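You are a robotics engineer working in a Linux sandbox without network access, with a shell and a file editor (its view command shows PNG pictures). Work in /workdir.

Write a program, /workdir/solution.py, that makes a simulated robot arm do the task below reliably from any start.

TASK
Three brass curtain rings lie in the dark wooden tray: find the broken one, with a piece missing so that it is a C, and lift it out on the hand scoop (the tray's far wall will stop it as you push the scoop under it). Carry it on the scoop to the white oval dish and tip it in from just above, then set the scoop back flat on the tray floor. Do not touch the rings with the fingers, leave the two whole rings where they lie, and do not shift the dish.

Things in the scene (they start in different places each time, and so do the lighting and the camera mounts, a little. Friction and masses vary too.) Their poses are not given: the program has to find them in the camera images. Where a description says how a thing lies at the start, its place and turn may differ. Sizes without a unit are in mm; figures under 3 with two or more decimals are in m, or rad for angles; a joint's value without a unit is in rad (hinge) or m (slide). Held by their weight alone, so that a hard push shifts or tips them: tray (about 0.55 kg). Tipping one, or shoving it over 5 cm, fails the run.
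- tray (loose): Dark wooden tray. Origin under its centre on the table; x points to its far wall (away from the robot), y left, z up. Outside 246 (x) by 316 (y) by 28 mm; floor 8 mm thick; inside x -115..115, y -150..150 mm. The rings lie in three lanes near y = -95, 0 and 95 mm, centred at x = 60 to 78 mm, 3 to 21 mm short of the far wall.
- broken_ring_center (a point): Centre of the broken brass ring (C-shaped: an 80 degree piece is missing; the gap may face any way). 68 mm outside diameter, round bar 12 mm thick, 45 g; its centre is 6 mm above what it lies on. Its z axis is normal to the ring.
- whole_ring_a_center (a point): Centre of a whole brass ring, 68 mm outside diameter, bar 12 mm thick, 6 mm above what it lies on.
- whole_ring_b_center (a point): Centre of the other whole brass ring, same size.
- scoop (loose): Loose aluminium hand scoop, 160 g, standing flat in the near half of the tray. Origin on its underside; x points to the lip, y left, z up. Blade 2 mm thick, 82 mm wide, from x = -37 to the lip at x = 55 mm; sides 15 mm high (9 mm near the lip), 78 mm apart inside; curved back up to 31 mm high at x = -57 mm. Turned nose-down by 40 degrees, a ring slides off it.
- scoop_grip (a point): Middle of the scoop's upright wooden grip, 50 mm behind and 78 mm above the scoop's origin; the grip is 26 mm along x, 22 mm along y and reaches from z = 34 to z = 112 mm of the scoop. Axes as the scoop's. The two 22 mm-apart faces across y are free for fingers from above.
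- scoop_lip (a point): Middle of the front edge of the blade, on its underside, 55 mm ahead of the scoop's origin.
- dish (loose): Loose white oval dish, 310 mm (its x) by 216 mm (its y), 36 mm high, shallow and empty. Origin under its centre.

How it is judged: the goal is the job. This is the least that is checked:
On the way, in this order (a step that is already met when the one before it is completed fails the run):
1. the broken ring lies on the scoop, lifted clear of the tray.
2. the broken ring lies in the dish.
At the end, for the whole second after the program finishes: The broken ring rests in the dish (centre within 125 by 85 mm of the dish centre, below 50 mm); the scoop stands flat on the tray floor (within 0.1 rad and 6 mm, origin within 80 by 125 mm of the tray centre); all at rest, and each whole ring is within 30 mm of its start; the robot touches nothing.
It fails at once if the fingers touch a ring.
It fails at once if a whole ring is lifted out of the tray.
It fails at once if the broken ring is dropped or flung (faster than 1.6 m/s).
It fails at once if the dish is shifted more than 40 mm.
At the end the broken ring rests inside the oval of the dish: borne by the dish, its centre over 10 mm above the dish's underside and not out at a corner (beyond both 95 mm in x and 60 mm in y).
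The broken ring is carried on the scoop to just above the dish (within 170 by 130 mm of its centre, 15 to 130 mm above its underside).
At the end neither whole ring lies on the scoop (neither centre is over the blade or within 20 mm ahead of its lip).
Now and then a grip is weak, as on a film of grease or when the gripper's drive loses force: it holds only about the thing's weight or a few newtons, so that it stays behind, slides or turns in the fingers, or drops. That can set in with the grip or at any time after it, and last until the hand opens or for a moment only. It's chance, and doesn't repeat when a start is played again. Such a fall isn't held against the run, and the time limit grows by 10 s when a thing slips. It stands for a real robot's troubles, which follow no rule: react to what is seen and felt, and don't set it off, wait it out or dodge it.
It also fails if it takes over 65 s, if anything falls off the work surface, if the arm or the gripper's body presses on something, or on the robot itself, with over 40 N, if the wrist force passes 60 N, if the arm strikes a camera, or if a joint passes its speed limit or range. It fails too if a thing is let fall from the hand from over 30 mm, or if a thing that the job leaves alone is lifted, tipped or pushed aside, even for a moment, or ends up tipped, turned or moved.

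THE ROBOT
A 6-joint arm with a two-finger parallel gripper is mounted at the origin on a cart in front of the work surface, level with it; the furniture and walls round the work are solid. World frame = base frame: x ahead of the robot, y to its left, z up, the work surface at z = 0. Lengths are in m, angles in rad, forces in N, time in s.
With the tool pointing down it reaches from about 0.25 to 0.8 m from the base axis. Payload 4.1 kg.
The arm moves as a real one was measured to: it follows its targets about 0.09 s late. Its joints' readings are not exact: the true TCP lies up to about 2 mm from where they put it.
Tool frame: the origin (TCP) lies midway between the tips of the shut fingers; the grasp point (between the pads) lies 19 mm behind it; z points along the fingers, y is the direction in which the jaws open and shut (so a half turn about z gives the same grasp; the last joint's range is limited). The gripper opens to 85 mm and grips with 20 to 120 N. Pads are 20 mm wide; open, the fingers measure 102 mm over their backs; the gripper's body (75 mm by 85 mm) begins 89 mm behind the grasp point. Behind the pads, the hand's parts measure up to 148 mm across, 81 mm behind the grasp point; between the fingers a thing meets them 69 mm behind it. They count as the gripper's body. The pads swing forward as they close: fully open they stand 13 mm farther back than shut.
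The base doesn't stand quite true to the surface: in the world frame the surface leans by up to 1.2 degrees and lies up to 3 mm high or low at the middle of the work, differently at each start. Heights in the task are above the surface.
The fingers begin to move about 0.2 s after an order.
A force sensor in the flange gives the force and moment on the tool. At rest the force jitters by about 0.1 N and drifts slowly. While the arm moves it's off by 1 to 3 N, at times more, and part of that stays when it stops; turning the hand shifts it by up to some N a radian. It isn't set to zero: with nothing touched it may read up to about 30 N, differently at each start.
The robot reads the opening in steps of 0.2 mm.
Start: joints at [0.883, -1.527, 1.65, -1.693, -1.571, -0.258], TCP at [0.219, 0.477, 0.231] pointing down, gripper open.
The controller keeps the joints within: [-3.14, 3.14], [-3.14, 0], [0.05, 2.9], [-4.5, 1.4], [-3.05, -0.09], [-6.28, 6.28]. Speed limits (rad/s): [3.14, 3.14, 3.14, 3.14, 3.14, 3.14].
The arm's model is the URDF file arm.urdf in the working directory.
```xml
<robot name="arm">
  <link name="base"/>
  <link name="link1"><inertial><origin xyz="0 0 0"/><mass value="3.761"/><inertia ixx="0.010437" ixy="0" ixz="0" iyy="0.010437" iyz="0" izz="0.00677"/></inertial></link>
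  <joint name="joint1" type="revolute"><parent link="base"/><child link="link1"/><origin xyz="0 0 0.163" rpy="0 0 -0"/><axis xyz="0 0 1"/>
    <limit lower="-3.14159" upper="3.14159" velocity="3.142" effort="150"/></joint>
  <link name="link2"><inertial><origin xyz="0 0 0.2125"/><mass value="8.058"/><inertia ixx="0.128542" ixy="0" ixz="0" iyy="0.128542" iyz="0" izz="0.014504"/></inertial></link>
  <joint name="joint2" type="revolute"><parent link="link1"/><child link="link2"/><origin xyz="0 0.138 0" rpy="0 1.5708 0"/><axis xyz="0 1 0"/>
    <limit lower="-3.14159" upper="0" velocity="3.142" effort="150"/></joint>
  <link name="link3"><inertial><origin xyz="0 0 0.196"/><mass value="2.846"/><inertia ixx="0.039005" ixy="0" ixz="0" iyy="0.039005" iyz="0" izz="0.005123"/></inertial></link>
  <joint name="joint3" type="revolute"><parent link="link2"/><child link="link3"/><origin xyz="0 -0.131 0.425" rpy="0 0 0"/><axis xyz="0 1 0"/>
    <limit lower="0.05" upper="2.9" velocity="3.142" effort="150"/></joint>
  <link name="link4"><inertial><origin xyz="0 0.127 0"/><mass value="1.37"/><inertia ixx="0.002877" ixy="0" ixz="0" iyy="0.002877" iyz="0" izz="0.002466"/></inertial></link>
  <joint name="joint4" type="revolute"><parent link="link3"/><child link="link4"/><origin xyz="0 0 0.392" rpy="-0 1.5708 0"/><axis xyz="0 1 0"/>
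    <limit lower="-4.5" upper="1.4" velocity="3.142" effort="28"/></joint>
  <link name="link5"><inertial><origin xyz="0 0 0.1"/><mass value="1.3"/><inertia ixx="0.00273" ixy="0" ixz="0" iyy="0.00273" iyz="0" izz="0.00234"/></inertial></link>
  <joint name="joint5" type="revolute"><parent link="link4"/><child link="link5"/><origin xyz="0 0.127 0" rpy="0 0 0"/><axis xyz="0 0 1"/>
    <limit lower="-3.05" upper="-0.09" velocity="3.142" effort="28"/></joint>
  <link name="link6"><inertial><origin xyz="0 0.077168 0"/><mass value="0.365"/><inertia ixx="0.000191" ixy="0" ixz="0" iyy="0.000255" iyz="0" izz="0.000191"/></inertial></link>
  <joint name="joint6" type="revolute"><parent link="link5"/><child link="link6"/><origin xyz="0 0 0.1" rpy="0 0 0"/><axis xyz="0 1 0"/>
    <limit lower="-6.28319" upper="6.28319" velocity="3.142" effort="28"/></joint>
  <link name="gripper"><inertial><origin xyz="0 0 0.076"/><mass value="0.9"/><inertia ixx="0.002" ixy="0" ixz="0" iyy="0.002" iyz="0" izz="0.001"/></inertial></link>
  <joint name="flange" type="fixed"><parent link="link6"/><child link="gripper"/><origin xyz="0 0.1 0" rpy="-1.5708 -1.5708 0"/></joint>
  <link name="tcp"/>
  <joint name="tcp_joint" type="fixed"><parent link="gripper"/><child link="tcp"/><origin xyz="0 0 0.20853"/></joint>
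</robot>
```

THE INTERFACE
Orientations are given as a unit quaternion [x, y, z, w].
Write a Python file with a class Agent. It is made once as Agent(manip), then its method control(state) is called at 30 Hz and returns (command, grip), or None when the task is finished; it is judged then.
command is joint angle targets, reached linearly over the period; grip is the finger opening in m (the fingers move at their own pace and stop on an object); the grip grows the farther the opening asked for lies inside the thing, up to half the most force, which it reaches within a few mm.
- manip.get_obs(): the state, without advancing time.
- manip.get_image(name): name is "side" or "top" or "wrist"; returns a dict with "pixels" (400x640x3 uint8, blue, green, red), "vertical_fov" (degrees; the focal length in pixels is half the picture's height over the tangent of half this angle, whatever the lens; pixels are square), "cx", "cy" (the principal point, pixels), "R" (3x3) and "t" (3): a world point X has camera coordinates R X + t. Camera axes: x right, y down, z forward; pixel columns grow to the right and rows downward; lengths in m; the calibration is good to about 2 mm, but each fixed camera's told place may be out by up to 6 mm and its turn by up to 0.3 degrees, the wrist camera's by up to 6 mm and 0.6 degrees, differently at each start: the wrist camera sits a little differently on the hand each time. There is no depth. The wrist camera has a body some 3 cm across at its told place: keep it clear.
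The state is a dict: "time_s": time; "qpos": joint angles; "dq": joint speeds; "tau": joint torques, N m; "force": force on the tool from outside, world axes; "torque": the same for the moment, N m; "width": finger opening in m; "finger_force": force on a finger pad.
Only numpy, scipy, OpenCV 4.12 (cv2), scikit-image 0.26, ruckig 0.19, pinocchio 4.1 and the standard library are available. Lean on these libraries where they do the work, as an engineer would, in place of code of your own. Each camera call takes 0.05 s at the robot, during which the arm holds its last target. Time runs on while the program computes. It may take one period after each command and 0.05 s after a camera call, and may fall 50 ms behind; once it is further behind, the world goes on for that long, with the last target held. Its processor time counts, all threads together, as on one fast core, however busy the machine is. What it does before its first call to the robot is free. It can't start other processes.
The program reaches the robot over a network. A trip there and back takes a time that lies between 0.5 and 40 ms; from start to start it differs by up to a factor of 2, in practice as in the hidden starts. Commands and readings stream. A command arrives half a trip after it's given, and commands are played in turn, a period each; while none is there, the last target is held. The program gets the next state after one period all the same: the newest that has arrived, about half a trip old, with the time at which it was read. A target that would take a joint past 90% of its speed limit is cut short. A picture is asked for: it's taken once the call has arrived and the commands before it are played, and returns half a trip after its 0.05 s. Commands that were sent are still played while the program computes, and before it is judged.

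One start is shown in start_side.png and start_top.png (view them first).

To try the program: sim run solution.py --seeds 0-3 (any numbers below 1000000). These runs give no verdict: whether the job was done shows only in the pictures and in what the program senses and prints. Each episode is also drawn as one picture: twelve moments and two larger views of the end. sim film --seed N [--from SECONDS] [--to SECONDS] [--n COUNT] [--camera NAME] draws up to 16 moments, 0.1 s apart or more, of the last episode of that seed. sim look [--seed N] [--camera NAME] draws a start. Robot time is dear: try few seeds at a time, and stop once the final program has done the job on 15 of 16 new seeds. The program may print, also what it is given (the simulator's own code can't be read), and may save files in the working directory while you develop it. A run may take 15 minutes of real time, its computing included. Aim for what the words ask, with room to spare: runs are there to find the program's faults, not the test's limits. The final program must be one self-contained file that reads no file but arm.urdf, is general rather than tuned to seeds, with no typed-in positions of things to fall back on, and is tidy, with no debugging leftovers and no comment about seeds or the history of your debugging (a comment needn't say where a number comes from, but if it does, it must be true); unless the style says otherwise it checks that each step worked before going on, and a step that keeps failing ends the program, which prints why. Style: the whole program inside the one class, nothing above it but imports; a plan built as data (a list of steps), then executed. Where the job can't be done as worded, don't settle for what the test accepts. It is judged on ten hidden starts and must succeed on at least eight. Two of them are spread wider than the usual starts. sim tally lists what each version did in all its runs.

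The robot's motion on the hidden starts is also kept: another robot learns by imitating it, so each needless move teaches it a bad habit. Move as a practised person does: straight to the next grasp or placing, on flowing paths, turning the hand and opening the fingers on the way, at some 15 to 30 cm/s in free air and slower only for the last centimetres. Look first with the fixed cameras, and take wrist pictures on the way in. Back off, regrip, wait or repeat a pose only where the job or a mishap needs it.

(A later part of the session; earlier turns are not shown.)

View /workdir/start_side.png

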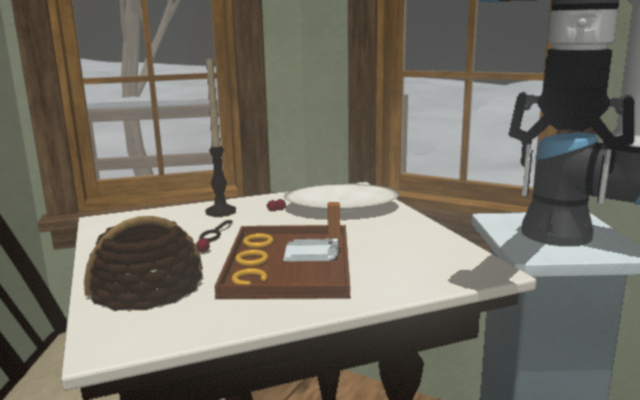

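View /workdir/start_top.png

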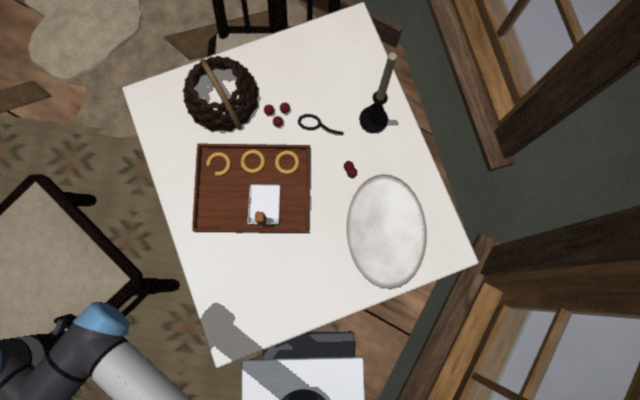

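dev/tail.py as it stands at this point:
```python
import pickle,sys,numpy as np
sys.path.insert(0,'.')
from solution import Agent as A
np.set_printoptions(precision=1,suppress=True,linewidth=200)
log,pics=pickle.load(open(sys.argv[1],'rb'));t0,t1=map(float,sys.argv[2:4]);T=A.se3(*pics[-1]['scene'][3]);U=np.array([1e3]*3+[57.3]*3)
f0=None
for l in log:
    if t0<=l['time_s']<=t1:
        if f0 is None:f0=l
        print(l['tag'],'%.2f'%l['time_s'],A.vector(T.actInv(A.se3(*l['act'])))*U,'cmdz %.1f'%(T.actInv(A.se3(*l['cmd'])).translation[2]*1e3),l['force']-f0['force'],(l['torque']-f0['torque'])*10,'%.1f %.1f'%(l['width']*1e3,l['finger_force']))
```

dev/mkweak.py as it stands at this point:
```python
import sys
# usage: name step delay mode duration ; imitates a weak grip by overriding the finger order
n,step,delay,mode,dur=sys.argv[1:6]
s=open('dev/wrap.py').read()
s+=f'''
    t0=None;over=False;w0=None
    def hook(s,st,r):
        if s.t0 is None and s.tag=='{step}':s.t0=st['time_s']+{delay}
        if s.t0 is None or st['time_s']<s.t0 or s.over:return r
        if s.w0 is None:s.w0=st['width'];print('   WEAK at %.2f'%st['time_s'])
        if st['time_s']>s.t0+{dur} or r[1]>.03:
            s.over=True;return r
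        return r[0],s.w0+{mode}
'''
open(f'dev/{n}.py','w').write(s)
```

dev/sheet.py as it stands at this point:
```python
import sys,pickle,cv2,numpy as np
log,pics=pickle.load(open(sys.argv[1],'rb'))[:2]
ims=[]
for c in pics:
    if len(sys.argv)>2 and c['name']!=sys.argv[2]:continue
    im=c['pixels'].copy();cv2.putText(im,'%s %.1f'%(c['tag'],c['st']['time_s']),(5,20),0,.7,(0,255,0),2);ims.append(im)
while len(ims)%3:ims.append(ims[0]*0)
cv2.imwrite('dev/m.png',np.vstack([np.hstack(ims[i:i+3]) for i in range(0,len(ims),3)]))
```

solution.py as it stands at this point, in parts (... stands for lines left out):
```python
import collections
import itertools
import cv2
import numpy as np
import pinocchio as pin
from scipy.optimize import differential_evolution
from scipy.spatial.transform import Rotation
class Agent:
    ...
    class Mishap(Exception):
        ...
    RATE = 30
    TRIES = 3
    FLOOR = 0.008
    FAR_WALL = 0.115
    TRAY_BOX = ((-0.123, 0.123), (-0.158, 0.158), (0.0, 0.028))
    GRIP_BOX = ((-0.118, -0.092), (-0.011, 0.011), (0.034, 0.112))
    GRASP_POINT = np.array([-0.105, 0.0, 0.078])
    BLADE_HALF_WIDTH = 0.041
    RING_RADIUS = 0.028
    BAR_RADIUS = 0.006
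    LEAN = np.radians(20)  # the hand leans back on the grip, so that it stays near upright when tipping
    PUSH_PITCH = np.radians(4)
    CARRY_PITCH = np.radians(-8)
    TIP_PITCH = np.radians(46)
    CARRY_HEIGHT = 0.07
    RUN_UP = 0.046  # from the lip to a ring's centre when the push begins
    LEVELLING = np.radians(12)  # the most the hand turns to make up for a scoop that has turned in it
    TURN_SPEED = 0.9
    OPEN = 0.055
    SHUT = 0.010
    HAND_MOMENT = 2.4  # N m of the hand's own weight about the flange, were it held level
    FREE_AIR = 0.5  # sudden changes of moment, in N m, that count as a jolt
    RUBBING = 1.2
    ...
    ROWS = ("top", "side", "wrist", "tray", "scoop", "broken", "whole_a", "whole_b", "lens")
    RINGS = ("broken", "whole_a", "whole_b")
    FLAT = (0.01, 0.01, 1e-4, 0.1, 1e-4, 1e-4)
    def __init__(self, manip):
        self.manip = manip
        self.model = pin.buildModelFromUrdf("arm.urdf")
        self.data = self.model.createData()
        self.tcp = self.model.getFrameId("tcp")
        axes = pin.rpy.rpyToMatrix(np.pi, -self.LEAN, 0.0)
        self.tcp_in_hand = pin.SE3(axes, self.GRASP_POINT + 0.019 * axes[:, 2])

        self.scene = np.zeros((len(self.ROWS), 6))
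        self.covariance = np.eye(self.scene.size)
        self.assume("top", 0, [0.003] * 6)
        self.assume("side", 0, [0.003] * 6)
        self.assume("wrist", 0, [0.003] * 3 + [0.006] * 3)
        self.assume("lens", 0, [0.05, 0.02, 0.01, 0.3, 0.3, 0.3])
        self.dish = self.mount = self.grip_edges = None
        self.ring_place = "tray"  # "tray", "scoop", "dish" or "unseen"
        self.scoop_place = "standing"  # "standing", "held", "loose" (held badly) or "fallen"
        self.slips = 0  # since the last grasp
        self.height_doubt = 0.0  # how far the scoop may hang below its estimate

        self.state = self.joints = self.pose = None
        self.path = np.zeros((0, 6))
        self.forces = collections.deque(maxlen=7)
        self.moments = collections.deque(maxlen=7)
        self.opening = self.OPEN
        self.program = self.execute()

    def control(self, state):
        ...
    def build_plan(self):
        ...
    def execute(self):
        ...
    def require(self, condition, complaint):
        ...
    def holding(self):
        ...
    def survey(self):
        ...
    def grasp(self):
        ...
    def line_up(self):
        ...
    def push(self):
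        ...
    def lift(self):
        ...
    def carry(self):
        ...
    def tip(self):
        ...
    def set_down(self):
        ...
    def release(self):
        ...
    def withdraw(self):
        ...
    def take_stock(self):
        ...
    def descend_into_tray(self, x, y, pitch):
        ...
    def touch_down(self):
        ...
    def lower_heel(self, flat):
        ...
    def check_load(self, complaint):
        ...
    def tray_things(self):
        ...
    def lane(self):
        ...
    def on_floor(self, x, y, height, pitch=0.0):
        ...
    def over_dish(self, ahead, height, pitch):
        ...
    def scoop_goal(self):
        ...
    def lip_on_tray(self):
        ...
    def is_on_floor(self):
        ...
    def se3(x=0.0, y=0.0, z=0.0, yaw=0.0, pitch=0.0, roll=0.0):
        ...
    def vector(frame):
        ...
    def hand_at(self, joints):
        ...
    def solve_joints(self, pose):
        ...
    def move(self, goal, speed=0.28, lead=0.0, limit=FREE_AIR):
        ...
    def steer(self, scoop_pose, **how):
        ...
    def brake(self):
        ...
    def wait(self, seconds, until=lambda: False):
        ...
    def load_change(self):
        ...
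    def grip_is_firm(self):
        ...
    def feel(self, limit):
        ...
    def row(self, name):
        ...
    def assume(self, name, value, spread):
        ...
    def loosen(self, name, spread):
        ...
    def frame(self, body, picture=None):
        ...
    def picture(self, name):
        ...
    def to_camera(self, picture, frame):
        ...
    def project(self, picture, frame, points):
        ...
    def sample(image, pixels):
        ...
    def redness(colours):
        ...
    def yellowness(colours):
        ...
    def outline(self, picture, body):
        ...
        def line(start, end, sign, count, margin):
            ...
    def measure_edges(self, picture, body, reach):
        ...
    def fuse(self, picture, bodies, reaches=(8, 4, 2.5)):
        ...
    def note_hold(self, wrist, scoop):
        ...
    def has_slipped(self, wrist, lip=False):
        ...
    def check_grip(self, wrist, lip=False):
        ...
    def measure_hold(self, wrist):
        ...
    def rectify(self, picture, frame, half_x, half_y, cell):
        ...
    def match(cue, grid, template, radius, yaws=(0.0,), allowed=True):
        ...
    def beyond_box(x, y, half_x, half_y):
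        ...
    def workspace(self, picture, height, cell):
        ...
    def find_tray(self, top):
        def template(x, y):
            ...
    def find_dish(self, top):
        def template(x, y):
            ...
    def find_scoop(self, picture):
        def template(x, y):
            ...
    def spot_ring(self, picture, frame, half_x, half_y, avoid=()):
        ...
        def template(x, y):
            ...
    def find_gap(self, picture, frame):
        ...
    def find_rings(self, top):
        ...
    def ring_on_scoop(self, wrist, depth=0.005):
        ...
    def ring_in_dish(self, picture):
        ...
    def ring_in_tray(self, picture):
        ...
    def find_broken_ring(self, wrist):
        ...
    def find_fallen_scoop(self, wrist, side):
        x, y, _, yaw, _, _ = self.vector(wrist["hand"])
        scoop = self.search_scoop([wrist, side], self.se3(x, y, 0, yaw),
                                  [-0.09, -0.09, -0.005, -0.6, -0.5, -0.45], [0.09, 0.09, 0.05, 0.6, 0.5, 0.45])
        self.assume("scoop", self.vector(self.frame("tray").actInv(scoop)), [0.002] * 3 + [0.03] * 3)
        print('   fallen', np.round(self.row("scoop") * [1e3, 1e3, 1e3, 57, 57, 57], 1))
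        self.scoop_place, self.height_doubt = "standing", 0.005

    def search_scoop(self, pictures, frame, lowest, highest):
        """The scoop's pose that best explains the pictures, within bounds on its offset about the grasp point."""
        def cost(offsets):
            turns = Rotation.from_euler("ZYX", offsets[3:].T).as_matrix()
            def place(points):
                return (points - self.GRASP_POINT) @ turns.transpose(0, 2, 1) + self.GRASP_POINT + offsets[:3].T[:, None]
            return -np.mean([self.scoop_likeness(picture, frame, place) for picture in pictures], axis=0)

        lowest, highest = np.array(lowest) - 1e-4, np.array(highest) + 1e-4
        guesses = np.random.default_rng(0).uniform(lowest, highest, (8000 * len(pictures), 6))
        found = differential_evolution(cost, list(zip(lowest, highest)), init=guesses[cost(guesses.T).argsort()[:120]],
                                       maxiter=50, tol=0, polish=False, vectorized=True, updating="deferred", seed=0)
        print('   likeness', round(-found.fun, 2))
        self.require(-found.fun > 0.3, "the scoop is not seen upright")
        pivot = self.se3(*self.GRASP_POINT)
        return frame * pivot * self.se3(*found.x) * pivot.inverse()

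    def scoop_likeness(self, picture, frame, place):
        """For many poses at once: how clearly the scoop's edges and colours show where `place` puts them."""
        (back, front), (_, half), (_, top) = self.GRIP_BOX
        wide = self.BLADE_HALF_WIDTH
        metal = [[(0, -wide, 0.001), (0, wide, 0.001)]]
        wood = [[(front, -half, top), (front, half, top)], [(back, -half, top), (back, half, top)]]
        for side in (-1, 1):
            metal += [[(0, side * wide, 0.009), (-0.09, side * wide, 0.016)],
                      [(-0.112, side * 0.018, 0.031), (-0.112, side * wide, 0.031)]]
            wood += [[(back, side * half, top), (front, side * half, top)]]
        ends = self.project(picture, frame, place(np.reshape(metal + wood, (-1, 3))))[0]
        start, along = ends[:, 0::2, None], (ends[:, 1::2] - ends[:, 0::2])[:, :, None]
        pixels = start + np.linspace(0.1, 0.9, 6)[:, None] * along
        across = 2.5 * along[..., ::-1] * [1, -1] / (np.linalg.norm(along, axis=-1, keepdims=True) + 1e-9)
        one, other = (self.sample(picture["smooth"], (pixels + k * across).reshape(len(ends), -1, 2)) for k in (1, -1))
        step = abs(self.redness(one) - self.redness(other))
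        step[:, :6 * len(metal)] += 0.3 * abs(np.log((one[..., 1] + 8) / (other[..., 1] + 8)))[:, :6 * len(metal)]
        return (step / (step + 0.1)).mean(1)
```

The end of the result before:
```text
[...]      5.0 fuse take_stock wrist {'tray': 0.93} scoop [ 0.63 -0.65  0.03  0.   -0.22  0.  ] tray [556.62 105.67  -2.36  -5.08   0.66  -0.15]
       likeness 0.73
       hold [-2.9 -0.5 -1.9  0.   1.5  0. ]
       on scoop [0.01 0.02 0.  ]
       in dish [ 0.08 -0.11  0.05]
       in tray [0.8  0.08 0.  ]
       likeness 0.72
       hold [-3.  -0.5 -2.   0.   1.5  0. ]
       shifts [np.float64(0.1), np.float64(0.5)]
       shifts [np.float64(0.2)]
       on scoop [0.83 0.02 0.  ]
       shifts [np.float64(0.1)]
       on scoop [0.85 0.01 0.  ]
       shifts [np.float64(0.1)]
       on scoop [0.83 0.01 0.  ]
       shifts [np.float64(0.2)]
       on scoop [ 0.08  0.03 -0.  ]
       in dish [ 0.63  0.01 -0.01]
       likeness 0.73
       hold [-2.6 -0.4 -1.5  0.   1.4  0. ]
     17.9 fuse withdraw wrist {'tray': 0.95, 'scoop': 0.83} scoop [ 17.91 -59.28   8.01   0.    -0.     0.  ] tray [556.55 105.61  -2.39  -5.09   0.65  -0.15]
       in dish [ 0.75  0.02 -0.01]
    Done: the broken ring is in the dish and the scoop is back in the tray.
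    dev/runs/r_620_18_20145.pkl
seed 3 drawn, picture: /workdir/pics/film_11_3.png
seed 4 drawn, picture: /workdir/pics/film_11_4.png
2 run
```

```bash
cd /workdir; python dev/tail.py dev/runs/r_620_18_20145.pkl 4.35 4.8; python dev/mkweak.py wa lift 0.1 0.0012 30; python dev/mkweak.py wb set_down 1.3 0.004 0.35; python dev/mkweak.py wc tip 0.5 0.004 0.4; python dev/mkweak.py wd set_down 1.2 0.002 0.12
(sim run dev/wa.py --seeds 7; sim run dev/wb.py --seeds 8; sim run dev/wc.py --seeds 9; sim run dev/wd.py --seeds 10) | grep -v shifts
```

```text
line_up 4.38 [  9.9 -26.    8.1  -4.6   0.2   0. ] cmdz 8.6 [0. 0. 0.] [0. 0. 0.] 20.7 58.5
line_up 4.42 [  9.9 -26.    8.2  -4.6   0.2   0. ] cmdz 9.7 [ 0.5 -0.2 -0.7] [ 0.2 -0.1 -0.1] 20.7 58.5
line_up 4.45 [  9.7 -26.    8.2  -4.6   0.3   0. ] cmdz 11.1 [ 0.3 -0.1 -2.5] [ 1.  2. -0.] 20.7 58.6
line_up 4.48 [  9.6 -25.9   8.5  -4.6   0.3   0. ] cmdz 12.7 [-0.2 -0.5 -4. ] [ 1.3  3.5 -0.1] 20.7 59.0
line_up 4.52 [  9.5 -25.7   9.2  -4.5   0.4   0. ] cmdz 14.2 [-0.5 -0.3 -3.7] [ 1.1  4.  -0.2] 20.7 58.7
line_up 4.55 [  9.6 -25.   10.3  -4.4   0.5   0. ] cmdz 15.1 [-0.5  0.  -3.8] [ 0.3  3.7 -0.5] 21.5 19.6
line_up 4.58 [ 10.1 -23.8  11.6  -4.2   0.7   0. ] cmdz 15.7 [-0.9  0.2 -3.1] [ 0.1  3.3 -0.6] 21.9 7.3
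line_up 4.62 [ 10.9 -21.9  13.   -3.9   0.9   0. ] cmdz 16.2 [-0.1 -0.1 -3.5] [ 1.2  3.6 -0. ] 20.5 64.1
line_up 4.65 [ 11.8 -19.8  14.2  -3.5   1.2   0. ] cmdz 16.4 [ 1.2  0.1 -2.8] [1.7 2.3 0.2] 20.5 64.1
line_up 4.68 [ 12.7 -18.   15.2  -3.2   1.5   0. ] cmdz 16.4 [ 1.4 -0.4 -3.5] [1.9 1.6 0.3] 20.5 64.2
line_up 4.72 [ 13.3 -16.7  15.8  -3.    1.6   0. ] cmdz 16.4 [ 0.9  0.1 -2.9] [1.9 1.4 0.2] 20.5 64.2
line_up 4.75 [ 13.7 -15.8  16.2  -2.8   1.8   0. ] cmdz 16.4 [ 1.  -0.1 -1.8] [1.5 1.6 0.3] 20.5 64.2
line_up 4.78 [ 13.8 -15.4  16.3  -2.8   1.8   0. ] cmdz 16.4 [ 0.3 -0.5 -2.2] [1.3 2.1 0.2] 20.5 64.2
seed 7: ran (20.67 s, 0.32 s of it while the program computed)
  peaks (forces smoothed over 0.04 s; joint_speed as a share of its limit): {'wrist_N': 5.12, 'joint_speed': 0.43}
  printed:
     2.6 fuse grasp wrist {'tray': 0.96, 'scoop': 0.88, 'broken': 1.0, 'whole_a': 1.0, 'whole_b': 1.0} scoop [ 9.83 85.09  8.03 -3.54  0.   -0.  ] tray [476.76 123.17   0.38  -5.92  -0.37   1.02]
     3.8 fuse grasp wrist {'tray': 0.73, 'scoop': 0.77, 'broken': 1.0, 'whole_a': 1.0, 'whole_b': 1.0} scoop [10.09 85.62  8.04 -4.52  0.   -0.  ] tray [476.71 123.11   0.43  -5.89  -0.49   1.04]
       on scoop [ 0.81  0.02 -0.  ]
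       WEAK at 7.79
    lift: the grip went weak
     8.4 fuse take_stock wrist {'tray': 0.71} scoop [-0.08  0.4  -0.13  0.   -0.08  0.  ] tray [474.7  122.93   0.44  -6.    -0.51   1.04]
       likeness 0.65
       hold [-15.2   0.5 -15.    0.    7.5   0. ]
       on scoop [ 0.78  0.02 -0.  ]
     9.9 fuse take_stock wrist {'tray': 0.77} scoop [ 92.8  -97.67   8.     0.1    0.     0.  ] tray [474.75 123.15   0.43  -6.06  -0.51   1.04]
     9.9 fuse take_stock wrist {'scoop': 0.53} scoop [ 94.15 -98.57   8.01  -1.59  -0.     0.  ] tray [474.58 123.32   0.52  -6.08  -0.56   1.  ]
       on scoop [ 0.76  0.02 -0.  ]
     10.7 fuse grasp wrist {'tray': 0.73, 'scoop': 0.73, 'whole_a': 0.88, 'whole_b': 1.0} scoop [ 95.57 -98.23   8.02  -2.02   0.     0.  ] tray [473.75 124.32   0.6   -6.03  -0.74   0.97]
       on scoop [ 0.8   0.02 -0.  ]
       on scoop [ 0.82  0.01 -0.  ]
       on scoop [ 0.05  0.02 -0.01]
       in dish [ 0.58  0.01 -0.  ]
     19.3 fuse withdraw wrist {'tray': 0.95, 'scoop': 0.83} scoop [ 16.92 -59.77   8.01  -0.13  -0.    -0.  ] tray [473.96 124.16   0.66  -6.05  -0.73   0.96]
       in dish [ 0.74  0.01 -0.01]
    Done: the broken ring is in the dish and the scoop is back in the tray.
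    dev/runs/r_340_996_20229.pkl
seed 7 drawn, picture: /workdir/pics/film_12_7.png
1 run
seed 8: ran (30.97 s, 1.51 s of it while the program computed)
  peaks (forces smoothed over 0.04 s; joint_speed as a share of its limit): {'wrist_N': 2.75, 'joint_speed': 0.78}
  printed:
     2.8 fuse grasp wrist {'tray': 0.95, 'scoop': 0.83, 'broken': 1.0, 'whole_a': 1.0, 'whole_b': 1.0} scoop [ 9.48 23.57  8.04  4.92 -0.   -0.  ] tray [532.88 145.71  -0.95   6.69   0.07   0.11]
     4.0 fuse grasp wrist {'tray': 0.88, 'scoop': 0.84, 'broken': 1.0, 'whole_a': 1.0, 'whole_b': 1.0} scoop [ 9.8  23.7   8.06  4.28 -0.   -0.  ] tray [532.87 145.77  -0.86   6.69   0.01   0.1 ]
       on scoop [0.8  0.02 0.01]
       on scoop [0.77 0.01 0.01]
       on scoop [0.8  0.01 0.01]
       on scoop [0.06 0.03 0.  ]
       in dish [ 0.5   0.01 -0.01]
       WEAK at 13.30
    set_down: the grip went weak
     14.4 fuse take_stock wrist {'tray': 0.91} scoop [ 0.09  0.18 -0.16  0.   -0.02  0.  ] tray [533.58 144.81  -0.98   6.69   0.05   0.14]
       likeness 0.5
       fallen [-133.7 -144.3   41.    20.5  -10.9    4.4]
       on scoop [ 0.04 -0.03  0.01]
       in dish [ 0.74  0.02 -0.01]
    grasp: the fingers got no firm hold of the grip
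     19.5 fuse take_stock wrist {'tray': 0.41} scoop [-133.69 -144.27   41.02   20.62  -10.92    4.4 ] tray [533.44 145.45  -0.92   6.74   0.09   0.15]
     19.5 fuse take_stock wrist {'scoop': 0.0} scoop [-133.69 -144.27   41.02   20.62  -10.92    4.4 ] tray [533.44 145.45  -0.92   6.74   0.09   0.15]
       likeness 0.5
       fallen [-223.7 -182.2   18.4   39.2   -7.8   23.4]
       on scoop [0.01 0.02 0.  ]
       in dish [ 0.74  0.02 -0.01]
    grasp: the fingers got no firm hold of the grip
     24.6 fuse take_stock wrist {'tray': 0.06} scoop [-223.7  -182.18   18.35   39.39   -7.81   23.52] tray [533.7  146.71  -0.83   6.67   0.08   0.15]
     24.6 fuse take_stock wrist {'scoop': 0.0} scoop [-223.7  -182.18   18.35   39.39   -7.81   23.52] tray [533.7  146.71  -0.83   6.67   0.08   0.15]
       likeness 0.46
       fallen [-353.5 -122.7   76.1   60.5  -24.5   12.9]
       on scoop [0.03 0.03 0.  ]
       in dish [ 0.72  0.02 -0.01]
    grasp: the fingers got no firm hold of the grip
    Giving up: grasp failed 3 times.
    dev/runs/r_505_168_20334.pkl
seed 8 drawn, picture: /workdir/pics/film_13_8.png
1 run
seed 9: ran (20.02 s, 0.62 s of it while the program computed)
  peaks (forces smoothed over 0.04 s; joint_speed as a share of its limit): {'wrist_N': 12.13, 'joint_speed': 0.49}
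  printed:
     3.2 fuse grasp wrist {'tray': 0.93, 'scoop': 0.77, 'broken': 1.0, 'whole_a': 0.97, 'whole_b': 0.97} scoop [ 10.22 -51.7    8.01  -3.88   0.    -0.  ] tray [555.9   99.68  -3.25   5.01   0.44  -0.2 ]
     4.4 fuse grasp wrist {'tray': 0.88, 'scoop': 0.81, 'broken': 1.0, 'whole_a': 1.0, 'whole_b': 1.0} scoop [ 10.68 -51.51   8.02  -4.28   0.    -0.  ] tray [555.78  99.66  -3.15   5.     0.4   -0.22]
       on scoop [ 0.82  0.02 -0.  ]
       on scoop [ 0.81  0.01 -0.  ]
       on scoop [ 0.75  0.01 -0.  ]
       WEAK at 10.76
    tip: the grip went weak
     11.4 fuse take_stock wrist {'tray': 0.23} scoop [ 0.08  0.26 -0.14  0.   -0.    0.  ] tray [557.53 101.06  -3.23   5.15   0.4   -0.25]
       likeness 0.49
       hold [-67.3   0.4 -77.3   0.   30.2   0. ]
       on scoop [ 0.06 -0.    0.01]
       in dish [ 0.74  0.01 -0.01]
       likeness 0.51
       hold [ 22.9   0.3  57.3   0.  -27.    0. ]
    set_down: a jolt was felt
     16.7 fuse take_stock wrist {'tray': 0.61} scoop [ 22.88   0.26  57.27   0.   -27.14   0.  ] tray [556.09 100.07  -3.34   5.     0.38  -0.22]
       likeness 0.63
       hold [ 28.4   0.4  -4.5   0.  -15.4   0. ]
       on scoop [-0.   -0.02  0.  ]
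       in dish [ 0.61 -0.   -0.03]
     18.6 fuse withdraw wrist {'tray': 0.64, 'scoop': 0.89} scoop [  5.96 -57.69   8.     0.49   0.    -0.  ] tray [556.01 100.19  -3.32   5.02   0.43  -0.24]
       in dish [ 0.74  0.   -0.02]
    Done: the broken ring is in the dish and the scoop is back in the tray.
    dev/runs/r_483_267_20416.pkl
seed 9 drawn, picture: /workdir/pics/film_14_9.png
1 run
seed 10: ran (19.37 s, 0.32 s of it while the program computed)
  peaks (forces smoothed over 0.04 s; joint_speed as a share of its limit): {'wrist_N': 3.04, 'joint_speed': 0.38}
  printed:
     2.7 fuse grasp wrist {'tray': 0.95, 'scoop': 0.9, 'broken': 1.0, 'whole_a': 0.94, 'whole_b': 1.0} scoop [ 8.19 77.51  8.06  4.33  0.   -0.  ] tray [571.42 144.43  -1.19  -7.83   0.96   0.48]
     3.9 fuse grasp wrist {'tray': 0.89, 'scoop': 0.92, 'broken': 1.0, 'whole_a': 0.84, 'whole_b': 0.97} scoop [ 8.32 77.83  8.07  3.37  0.   -0.  ] tray [571.73 144.28  -1.1   -7.84   0.9    0.4 ]
       on scoop [ 0.82  0.02 -0.  ]
       on scoop [ 0.82  0.01 -0.  ]
       on scoop [ 0.79  0.01 -0.  ]
       on scoop [ 0.05  0.02 -0.01]
       in dish [0.64 0.   0.  ]
       WEAK at 12.54
    set_down: the grip went weak
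     13.2 fuse take_stock wrist {'tray': 0.88} scoop [ 0.28  0.13 -0.24  0.   -0.03  0.  ] tray [570.91 144.48  -1.13  -7.9    0.94   0.43]
       likeness 0.6
       hold [  7.8   0.2 -48.9   0.   -0.6   0. ]
       on scoop [0.01 0.02 0.  ]
       in dish [ 0.77  0.01 -0.01]
       likeness 0.7
       hold [  7.1   0.3 -46.6   0.   -0.1   0. ]
     18.0 fuse withdraw wrist {'tray': 0.95, 'scoop': 0.78} scoop [ 20.36 -57.65   8.01  -0.02   0.    -0.  ] tray [571.31 144.18  -0.94  -7.94   0.96   0.4 ]
       in dish [ 0.74  0.01 -0.01]
    Done: the broken ring is in the dish and the scoop is back in the tray.
    dev/runs/r_431_419_20472.pkl
seed 10 drawn, picture: /workdir/pics/film_15_10.png
1 run
```

```bash
cd /workdir; python dev/sheet.py dev/runs/r_505_168_20334.pkl; cp dev/m.png dev/m8.png; python dev/sheet.py dev/runs/r_483_267_20416.pkl; cp dev/m.png dev/m9.png; python - <<'E'
import cv2
for n in('m8','m9'):
    im=cv2.imread(f'dev/{n}.png');cv2.imwrite(f'dev/{n}.png',im[1200:2400])
E
wc -l solution.py
```

View /workdir/dev/m8.png

View /workdir/dev/m9.png

```text
781 solution.py
```

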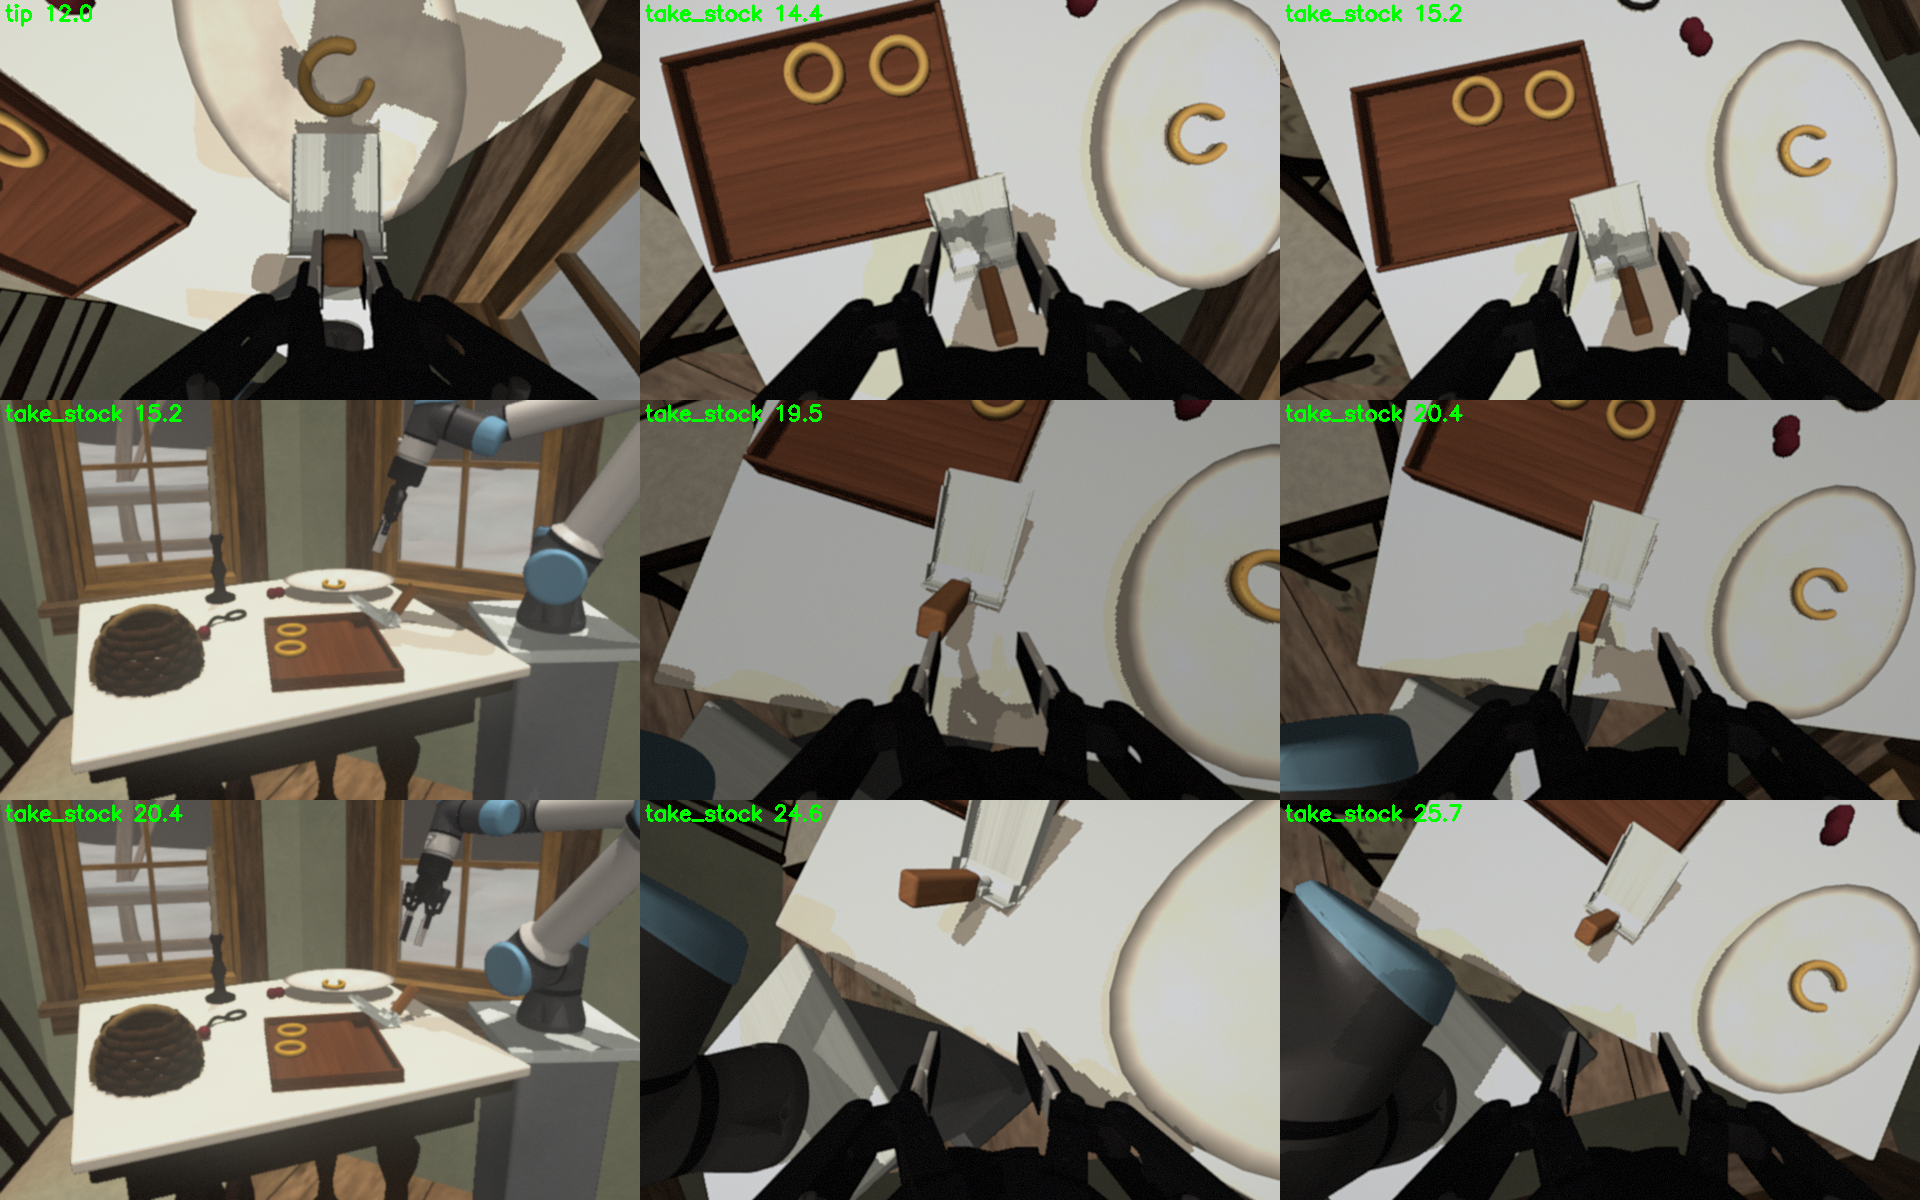

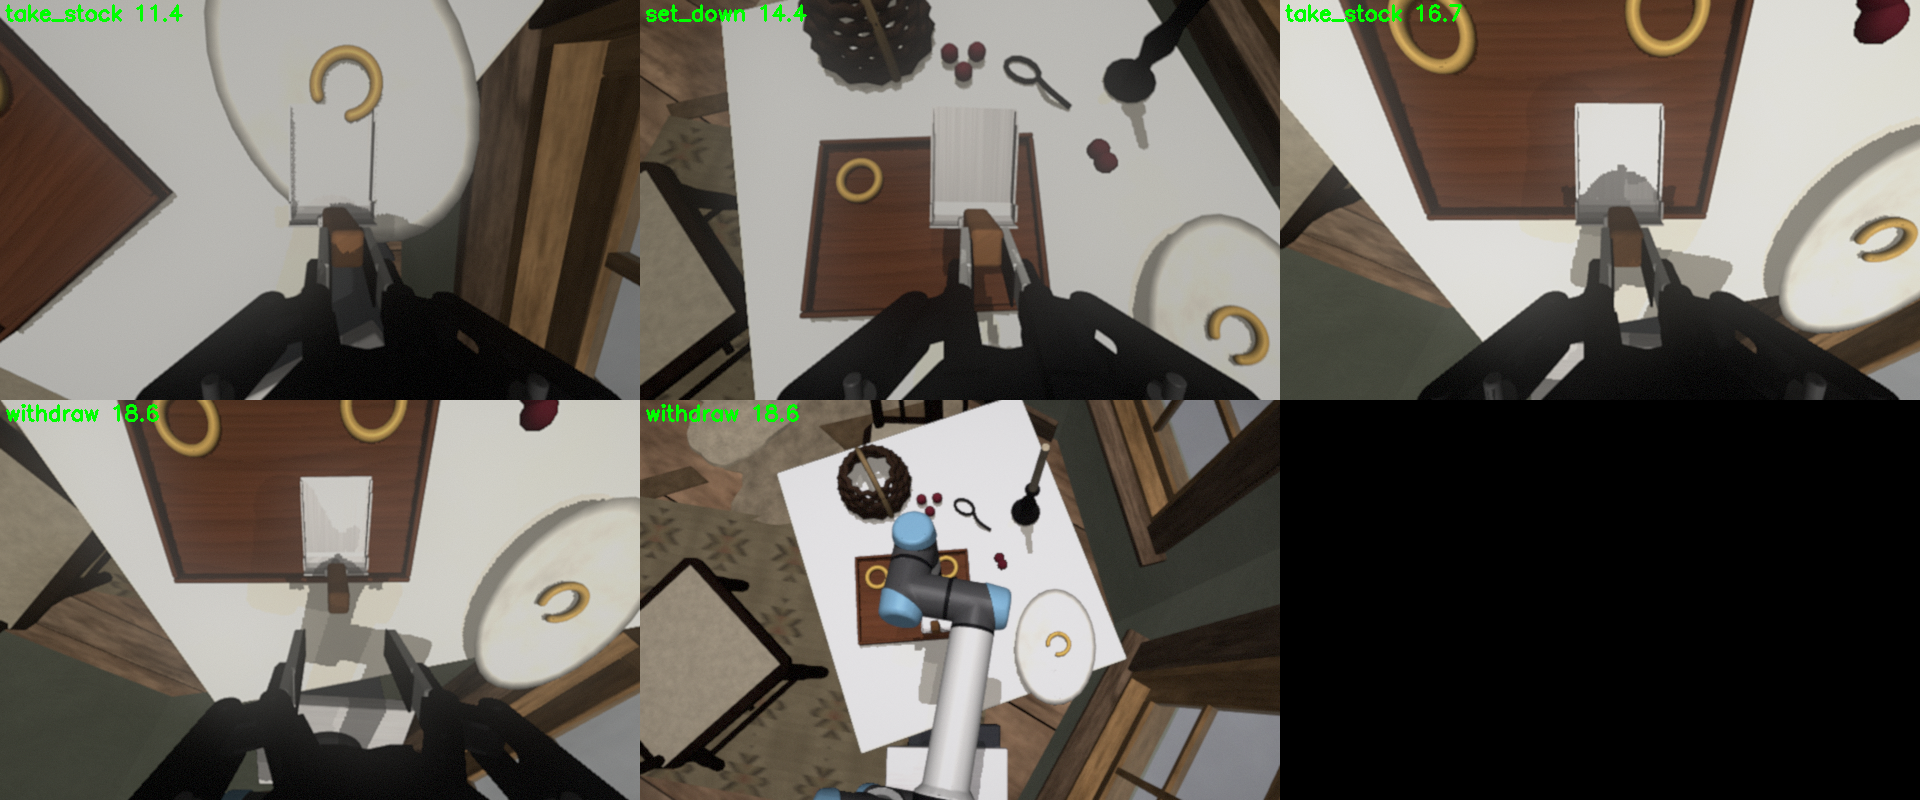

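```bash
cd /workdir; python - <<'E'
s=open('solution.py').read()
a=s.index("    def search_scoop")
s=s[:a]+'''    def search_scoop(self, pictures, frame, lowest, highest):
        """The scoop's pose that best explains the pictures, within bounds on its offset about the grasp point."""
        cues = [self.scoop_cues(picture) for picture in pictures]

        def cost(offsets):
            turns = Rotation.from_euler("ZYX", offsets[3:].T).as_matrix()
            points = (self.scoop_points - self.GRASP_POINT) @ turns.transpose(0, 2, 1)
            points += self.GRASP_POINT + offsets[:3].T[:, None]
            return -sum(self.scoop_likeness(*self.project(picture, frame, points), *cue)
                        for picture, cue in zip(pictures, cues)) / len(pictures)

        lowest, highest = np.array(lowest) - 1e-4, np.array(highest) + 1e-4
        count = 3000 if np.sum(highest - lowest > 1e-3) <= 3 else 20000
        guesses = np.random.default_rng(0).uniform(lowest, highest, (count, 6))
        found = differential_evolution(cost, list(zip(lowest, highest)), init=guesses[cost(guesses.T).argsort()[:120]],
                                       maxiter=60, tol=0.002, polish=False, vectorized=True, updating="deferred",
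                                       recombination=0.9, seed=0)
        print('   likeness', round(-found.fun, 3), found.nit)
        self.require(-found.fun > 0.0, "the scoop is not seen upright")
        pivot = self.se3(*self.GRASP_POINT)
        return frame * pivot * self.se3(*found.x) * pivot.inverse()

    def scoop_model(self):
        """The ends of 7 blade edges and of the grip's 12 edges, then 8 points inside the grip and 6 on the blade."""
        wide = self.BLADE_HALF_WIDTH
        points = [(0, -wide, 0.001), (0, wide, 0.001)]
        for y in (-wide, wide):
            points += [(0, y, 0.001), (-0.09, y, 0.001), (-0.01, y, 0.015), (-0.09, y, 0.015),
                       (-0.112, y / 3, 0.031), (-0.112, y, 0.031)]
        for a, b in itertools.combinations(itertools.product(*self.GRIP_BOX), 2):
            if np.count_nonzero(np.subtract(a, b)) == 1:
                points += [a, b]
        points += [(-0.105, 0, z) for z in (0.045, 0.06, 0.075, 0.09)]
        points += itertools.product((-0.112, -0.098), (-0.006, 0.006), (0.107,))
        points += itertools.product((-0.008, -0.045, -0.08), (-0.032, 0.032), (0.002,))
        return np.array(points)

    def scoop_cues(self, picture):
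        """Maps of how wooden each pixel looks, and of edge direction in brightness and in redness."""
        colours = picture["smooth"]
        red, shade = self.redness(colours), np.log(colours[..., 1] + 8)
        red -= np.median(red[shade >= np.percentile(shade, 85)])

        def directions(image, contrast):
            dx, dy = cv2.Sobel(image, -1, 1, 0), cv2.Sobel(image, -1, 0, 1)
            doubled = np.dstack([dx * dx - dy * dy, 2 * dx * dy]) / (dx * dx + dy * dy + contrast ** 2)[..., None]
            return cv2.GaussianBlur(doubled, (0, 0), 1.0)

        wood = cv2.GaussianBlur(np.clip((red - 0.1) / 0.15, 0, 1), (0, 0), 1.5)
        return wood, directions(shade, 0.2), directions(red, 0.25)

    def scoop_likeness(self, pixels, scale, wood, brightness_edges, redness_edges):
        """For many projected poses at once: metres of edge that line up, discounted for wrong colours."""
        def lined_up(edge_map, first, last):
            start, end = pixels[:, 2 * first:2 * last:2], pixels[:, 2 * first + 1:2 * last:2]
            along = (end - start) @ [1, 1j]
            samples = start[:, :, None] + np.linspace(0.1, 0.9, 6)[:, None] * (end - start)[:, :, None]
            seen = self.sample(edge_map, samples.reshape(len(pixels), -1, 2)).reshape(samples.shape).mean(2) @ [1, -1j]
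            return np.sum(np.maximum(-(seen * along ** 2).real, 0) / (abs(along) + 1e-6), axis=1) / scale[:, 0, 0]

        wooden = self.sample(wood, pixels[:, -14:])
        colours = (0.1 + wooden[:, :8].mean(1)) * (1.1 - wooden[:, 8:].mean(1))
        return colours * (lined_up(brightness_edges, 0, 7) + lined_up(redness_edges, 7, 19))
'''
s=s.replace("        self.dish = self.mount","        self.scoop_points = self.scoop_model()\n        self.dish = self.mount")
open('solution.py','w').write(s)
E
cat > dev/bench.py <<'E'
import pickle,glob,sys,time,cv2,numpy as np,io,contextlib
sys.path.insert(0,'.')
from solution import Agent as A
np.set_printoptions(precision=1,suppress=True,linewidth=200);U=np.array([1e3]*3+[57.3]*3)
ims=[]
def prep(p):
    p['smooth']=cv2.GaussianBlur(p['pixels'],(3,3),0).astype('f4');return p
def draw(a,p,T):
    uv=a.project(p,T,a.scoop_points)[0];k=2 if p['name']=='wrist' else 3;im=cv2.resize(p['pixels'],None,fx=k,fy=k)
    for i in range(19):cv2.line(im,(uv[2*i]*k+k/2).astype(int).tolist(),(uv[2*i+1]*k+k/2).astype(int).tolist(),(0,200,0),1)
    c=np.clip(uv.mean(0)*k,200,[640*k-200,400*k-200]).astype(int);ims.append(cv2.resize(im[c[1]-200:c[1]+200,c[0]-200:c[0]+200],(300,300),interpolation=cv2.INTER_AREA))
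for f in sorted(glob.glob('dev/runs/*.pkl')):
    log,pics=pickle.load(open(f,'rb'));bad=False
    for i,p in enumerate(pics):
        if p['name']!='wrist':continue
        bad|=p['tag']=='take_stock'
        a=A(None);a.scene=p['scene'];o=io.StringIO();t=time.time()
        side=[prep(pics[i+1])] if i+1<len(pics) and pics[i+1]['name']=='side' else []
        with contextlib.redirect_stdout(o):
          try:
            if p['holding'] and (p['tag']=='take_stock' or (bad and p['tag']=='set_down') or (len(sys.argv)>1 and not bad and p['tag'] in('carry','tip','lift'))):
                T=a.search_scoop([prep(p)]+side,p['hand']*a.se3(y=p['scene'][4,1]),[-.02,0,-.05,0,-.7,0],[.02,0,.02,0,.9,0]);r=a.vector(p['hand'].actInv(T))
                if not bad:r-=p['scene'][4]
            elif p['tag']=='take_stock' and side and not p['holding']:
                x,y,_,yaw,_,_=a.vector(p['hand']);T=a.search_scoop([prep(p)]+side,a.se3(x,y,0,yaw),[-.11,-.09,-.03,-.6,-.95,-.45],[.09,.09,.05,.6,.5,.45]);r=a.vector(T)
            else:continue
          except A.Mishap as e: r=np.zeros(6);T=None
        print(f[9:],p['tag'],'BAD' if bad else '',o.getvalue().strip(),'%.2fs'%(time.time()-t),r*U)
        if bad and T is not None:
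            for q in [p]+side:draw(a,q,T)
while len(ims)%6:ims.append(ims[0]*0)
cv2.imwrite('dev/m.png',np.vstack([np.hstack(ims[i:i+6]) for i in range(0,len(ims),6)]))
E
python dev/bench.py all
```

View /workdir/dev/m.png

```text
r_334_425_19667.pkl lift  likeness 0.628 17 0.11s [-0.5  0.1  3.2  0.1 -2.3  0. ]
r_334_425_19667.pkl carry  likeness 0.547 18 0.09s [ 0.1 -0.1 -6.   0.1 -0.1  0. ]
r_334_425_19667.pkl tip  likeness 0.6 20 0.09s [ 1.3  0.1 -3.5  0.1 -0.9  0. ]
r_340_996_20229.pkl take_stock BAD likeness 0.439 22 0.10s [-12.1   0.5 -13.3   0.    6.   -0. ]
r_340_996_20229.pkl set_down BAD likeness 0.645 20 0.09s [ 0.6  1.5 -0.4  0.   0.8  0. ]
r_360_183_19662.pkl lift  likeness 0.607 15 0.08s [ 1.3  0.  10.3  0.2 -6.8  0. ]
r_360_183_19662.pkl carry  likeness 0.519 19 0.09s [ 0.6  0.1 -4.2  0.2 -0.4  0. ]
r_360_183_19662.pkl tip  likeness 0.559 17 0.09s [ 0.6  0.1 -1.5  0.2 -0.   0. ]
r_360_183_20135.pkl lift  likeness 0.598 16 0.08s [ 1.3  0.1 13.  -0.  -7.6 -0. ]
r_360_183_20135.pkl carry  likeness 0.492 21 0.09s [ -3.    0.1 -10.   -0.    0.6   0. ]
r_360_183_20135.pkl tip  likeness 0.546 24 0.10s [ 1.4  0.1 -4.1  0.  -1.5  0. ]
r_431_419_20472.pkl lift  likeness 0.498 23 0.10s [ 2.8  0.1 11.3 -0.  -8.3  0. ]
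r_431_419_20472.pkl carry  likeness 0.416 21 0.09s [ -4.2   0.1 -11.9   0.    1.2  -0. ]
r_431_419_20472.pkl tip  likeness 0.473 22 0.09s [ -2.9   0.1 -11.7   0.    0.4   0. ]
r_431_419_20472.pkl take_stock BAD likeness 0.402 31 0.12s [  4.6   0.2 -52.5   0.    1.3   0. ]
r_431_419_20472.pkl set_down BAD likeness 0.592 17 0.08s [  6.8   0.3 -43.8   0.    0.3  -0. ]
r_470_242_19666.pkl lift  likeness 0.615 17 0.08s [-1.5 -0.1  3.6  0.   0.6  0.1]
r_470_242_19666.pkl carry  likeness 0.533 18 0.09s [-0.5 -0.1 -3.7  0.   0.3  0.1]
r_470_242_19666.pkl tip  likeness 0.551 26 0.10s [ 0.  -0.1 -1.2  0.  -0.1  0.1]
r_483_267_20416.pkl lift  likeness 0.572 18 0.09s [-0.3  0.   7.  -0.  -5.7 -0. ]
r_483_267_20416.pkl carry  likeness 0.513 17 0.08s [ -3.2  -0.1 -10.9  -0.    0.8  -0. ]
r_483_267_20416.pkl take_stock BAD likeness 0.215 30 0.11s [-17.4   0.2 -65.7   0.    9.1   0. ]
r_483_267_20416.pkl set_down BAD likeness 0.324 26 0.10s [  7.3   0.3  21.9   0.  -13.    0. ]
r_483_267_20416.pkl take_stock BAD likeness 0.413 21 0.09s [ 28.3   0.2  -3.   -0.  -19.7   0. ]
r_505_168_20334.pkl lift  likeness 0.534 24 0.09s [ 2.6  0.1 11.4  0.  -7.5  0. ]
r_505_168_20334.pkl carry  likeness 0.461 23 0.09s [-29.3   0.1 -24.1   0.   13.7  -0. ]
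r_505_168_20334.pkl tip  likeness 0.567 22 0.09s [ 2.1  0.1 -5.1 -0.  -2.   0. ]
r_505_168_20334.pkl take_stock BAD likeness 0.455 40 0.67s [468.3  -3.3  58.5  10.9 -35.4  -0.1]
r_505_168_20334.pkl take_stock BAD likeness 0.439 34 0.66s [468.1 -11.1  57.4   6.  -35.    1.9]
r_505_168_20334.pkl take_stock BAD likeness 0.159 60 0.64s [459.1 -64.7  32.4  11.9 -29.5  -7.9]
r_620_18_19659.pkl lift  likeness 0.624 20 0.14s [ 0.4 -0.1  4.8  0.1 -5.   0.1]
r_620_18_19659.pkl carry  likeness 0.516 20 0.14s [ 2.9 -0.1 -4.2  0.1 -2.   0.1]
r_620_18_19659.pkl tip  likeness 0.566 18 0.09s [ 1.9 -0.1 -6.   0.1 -1.3  0.1]
r_620_18_20145.pkl take_stock BAD likeness 0.673 23 0.14s [-0.6 -0.6 -5.  -0.   0.1 -0. ]
r_620_18_20145.pkl set_down BAD likeness 0.663 18 0.12s [-1.7 -0.4 -5.  -0.   0.7 -0. ]
```

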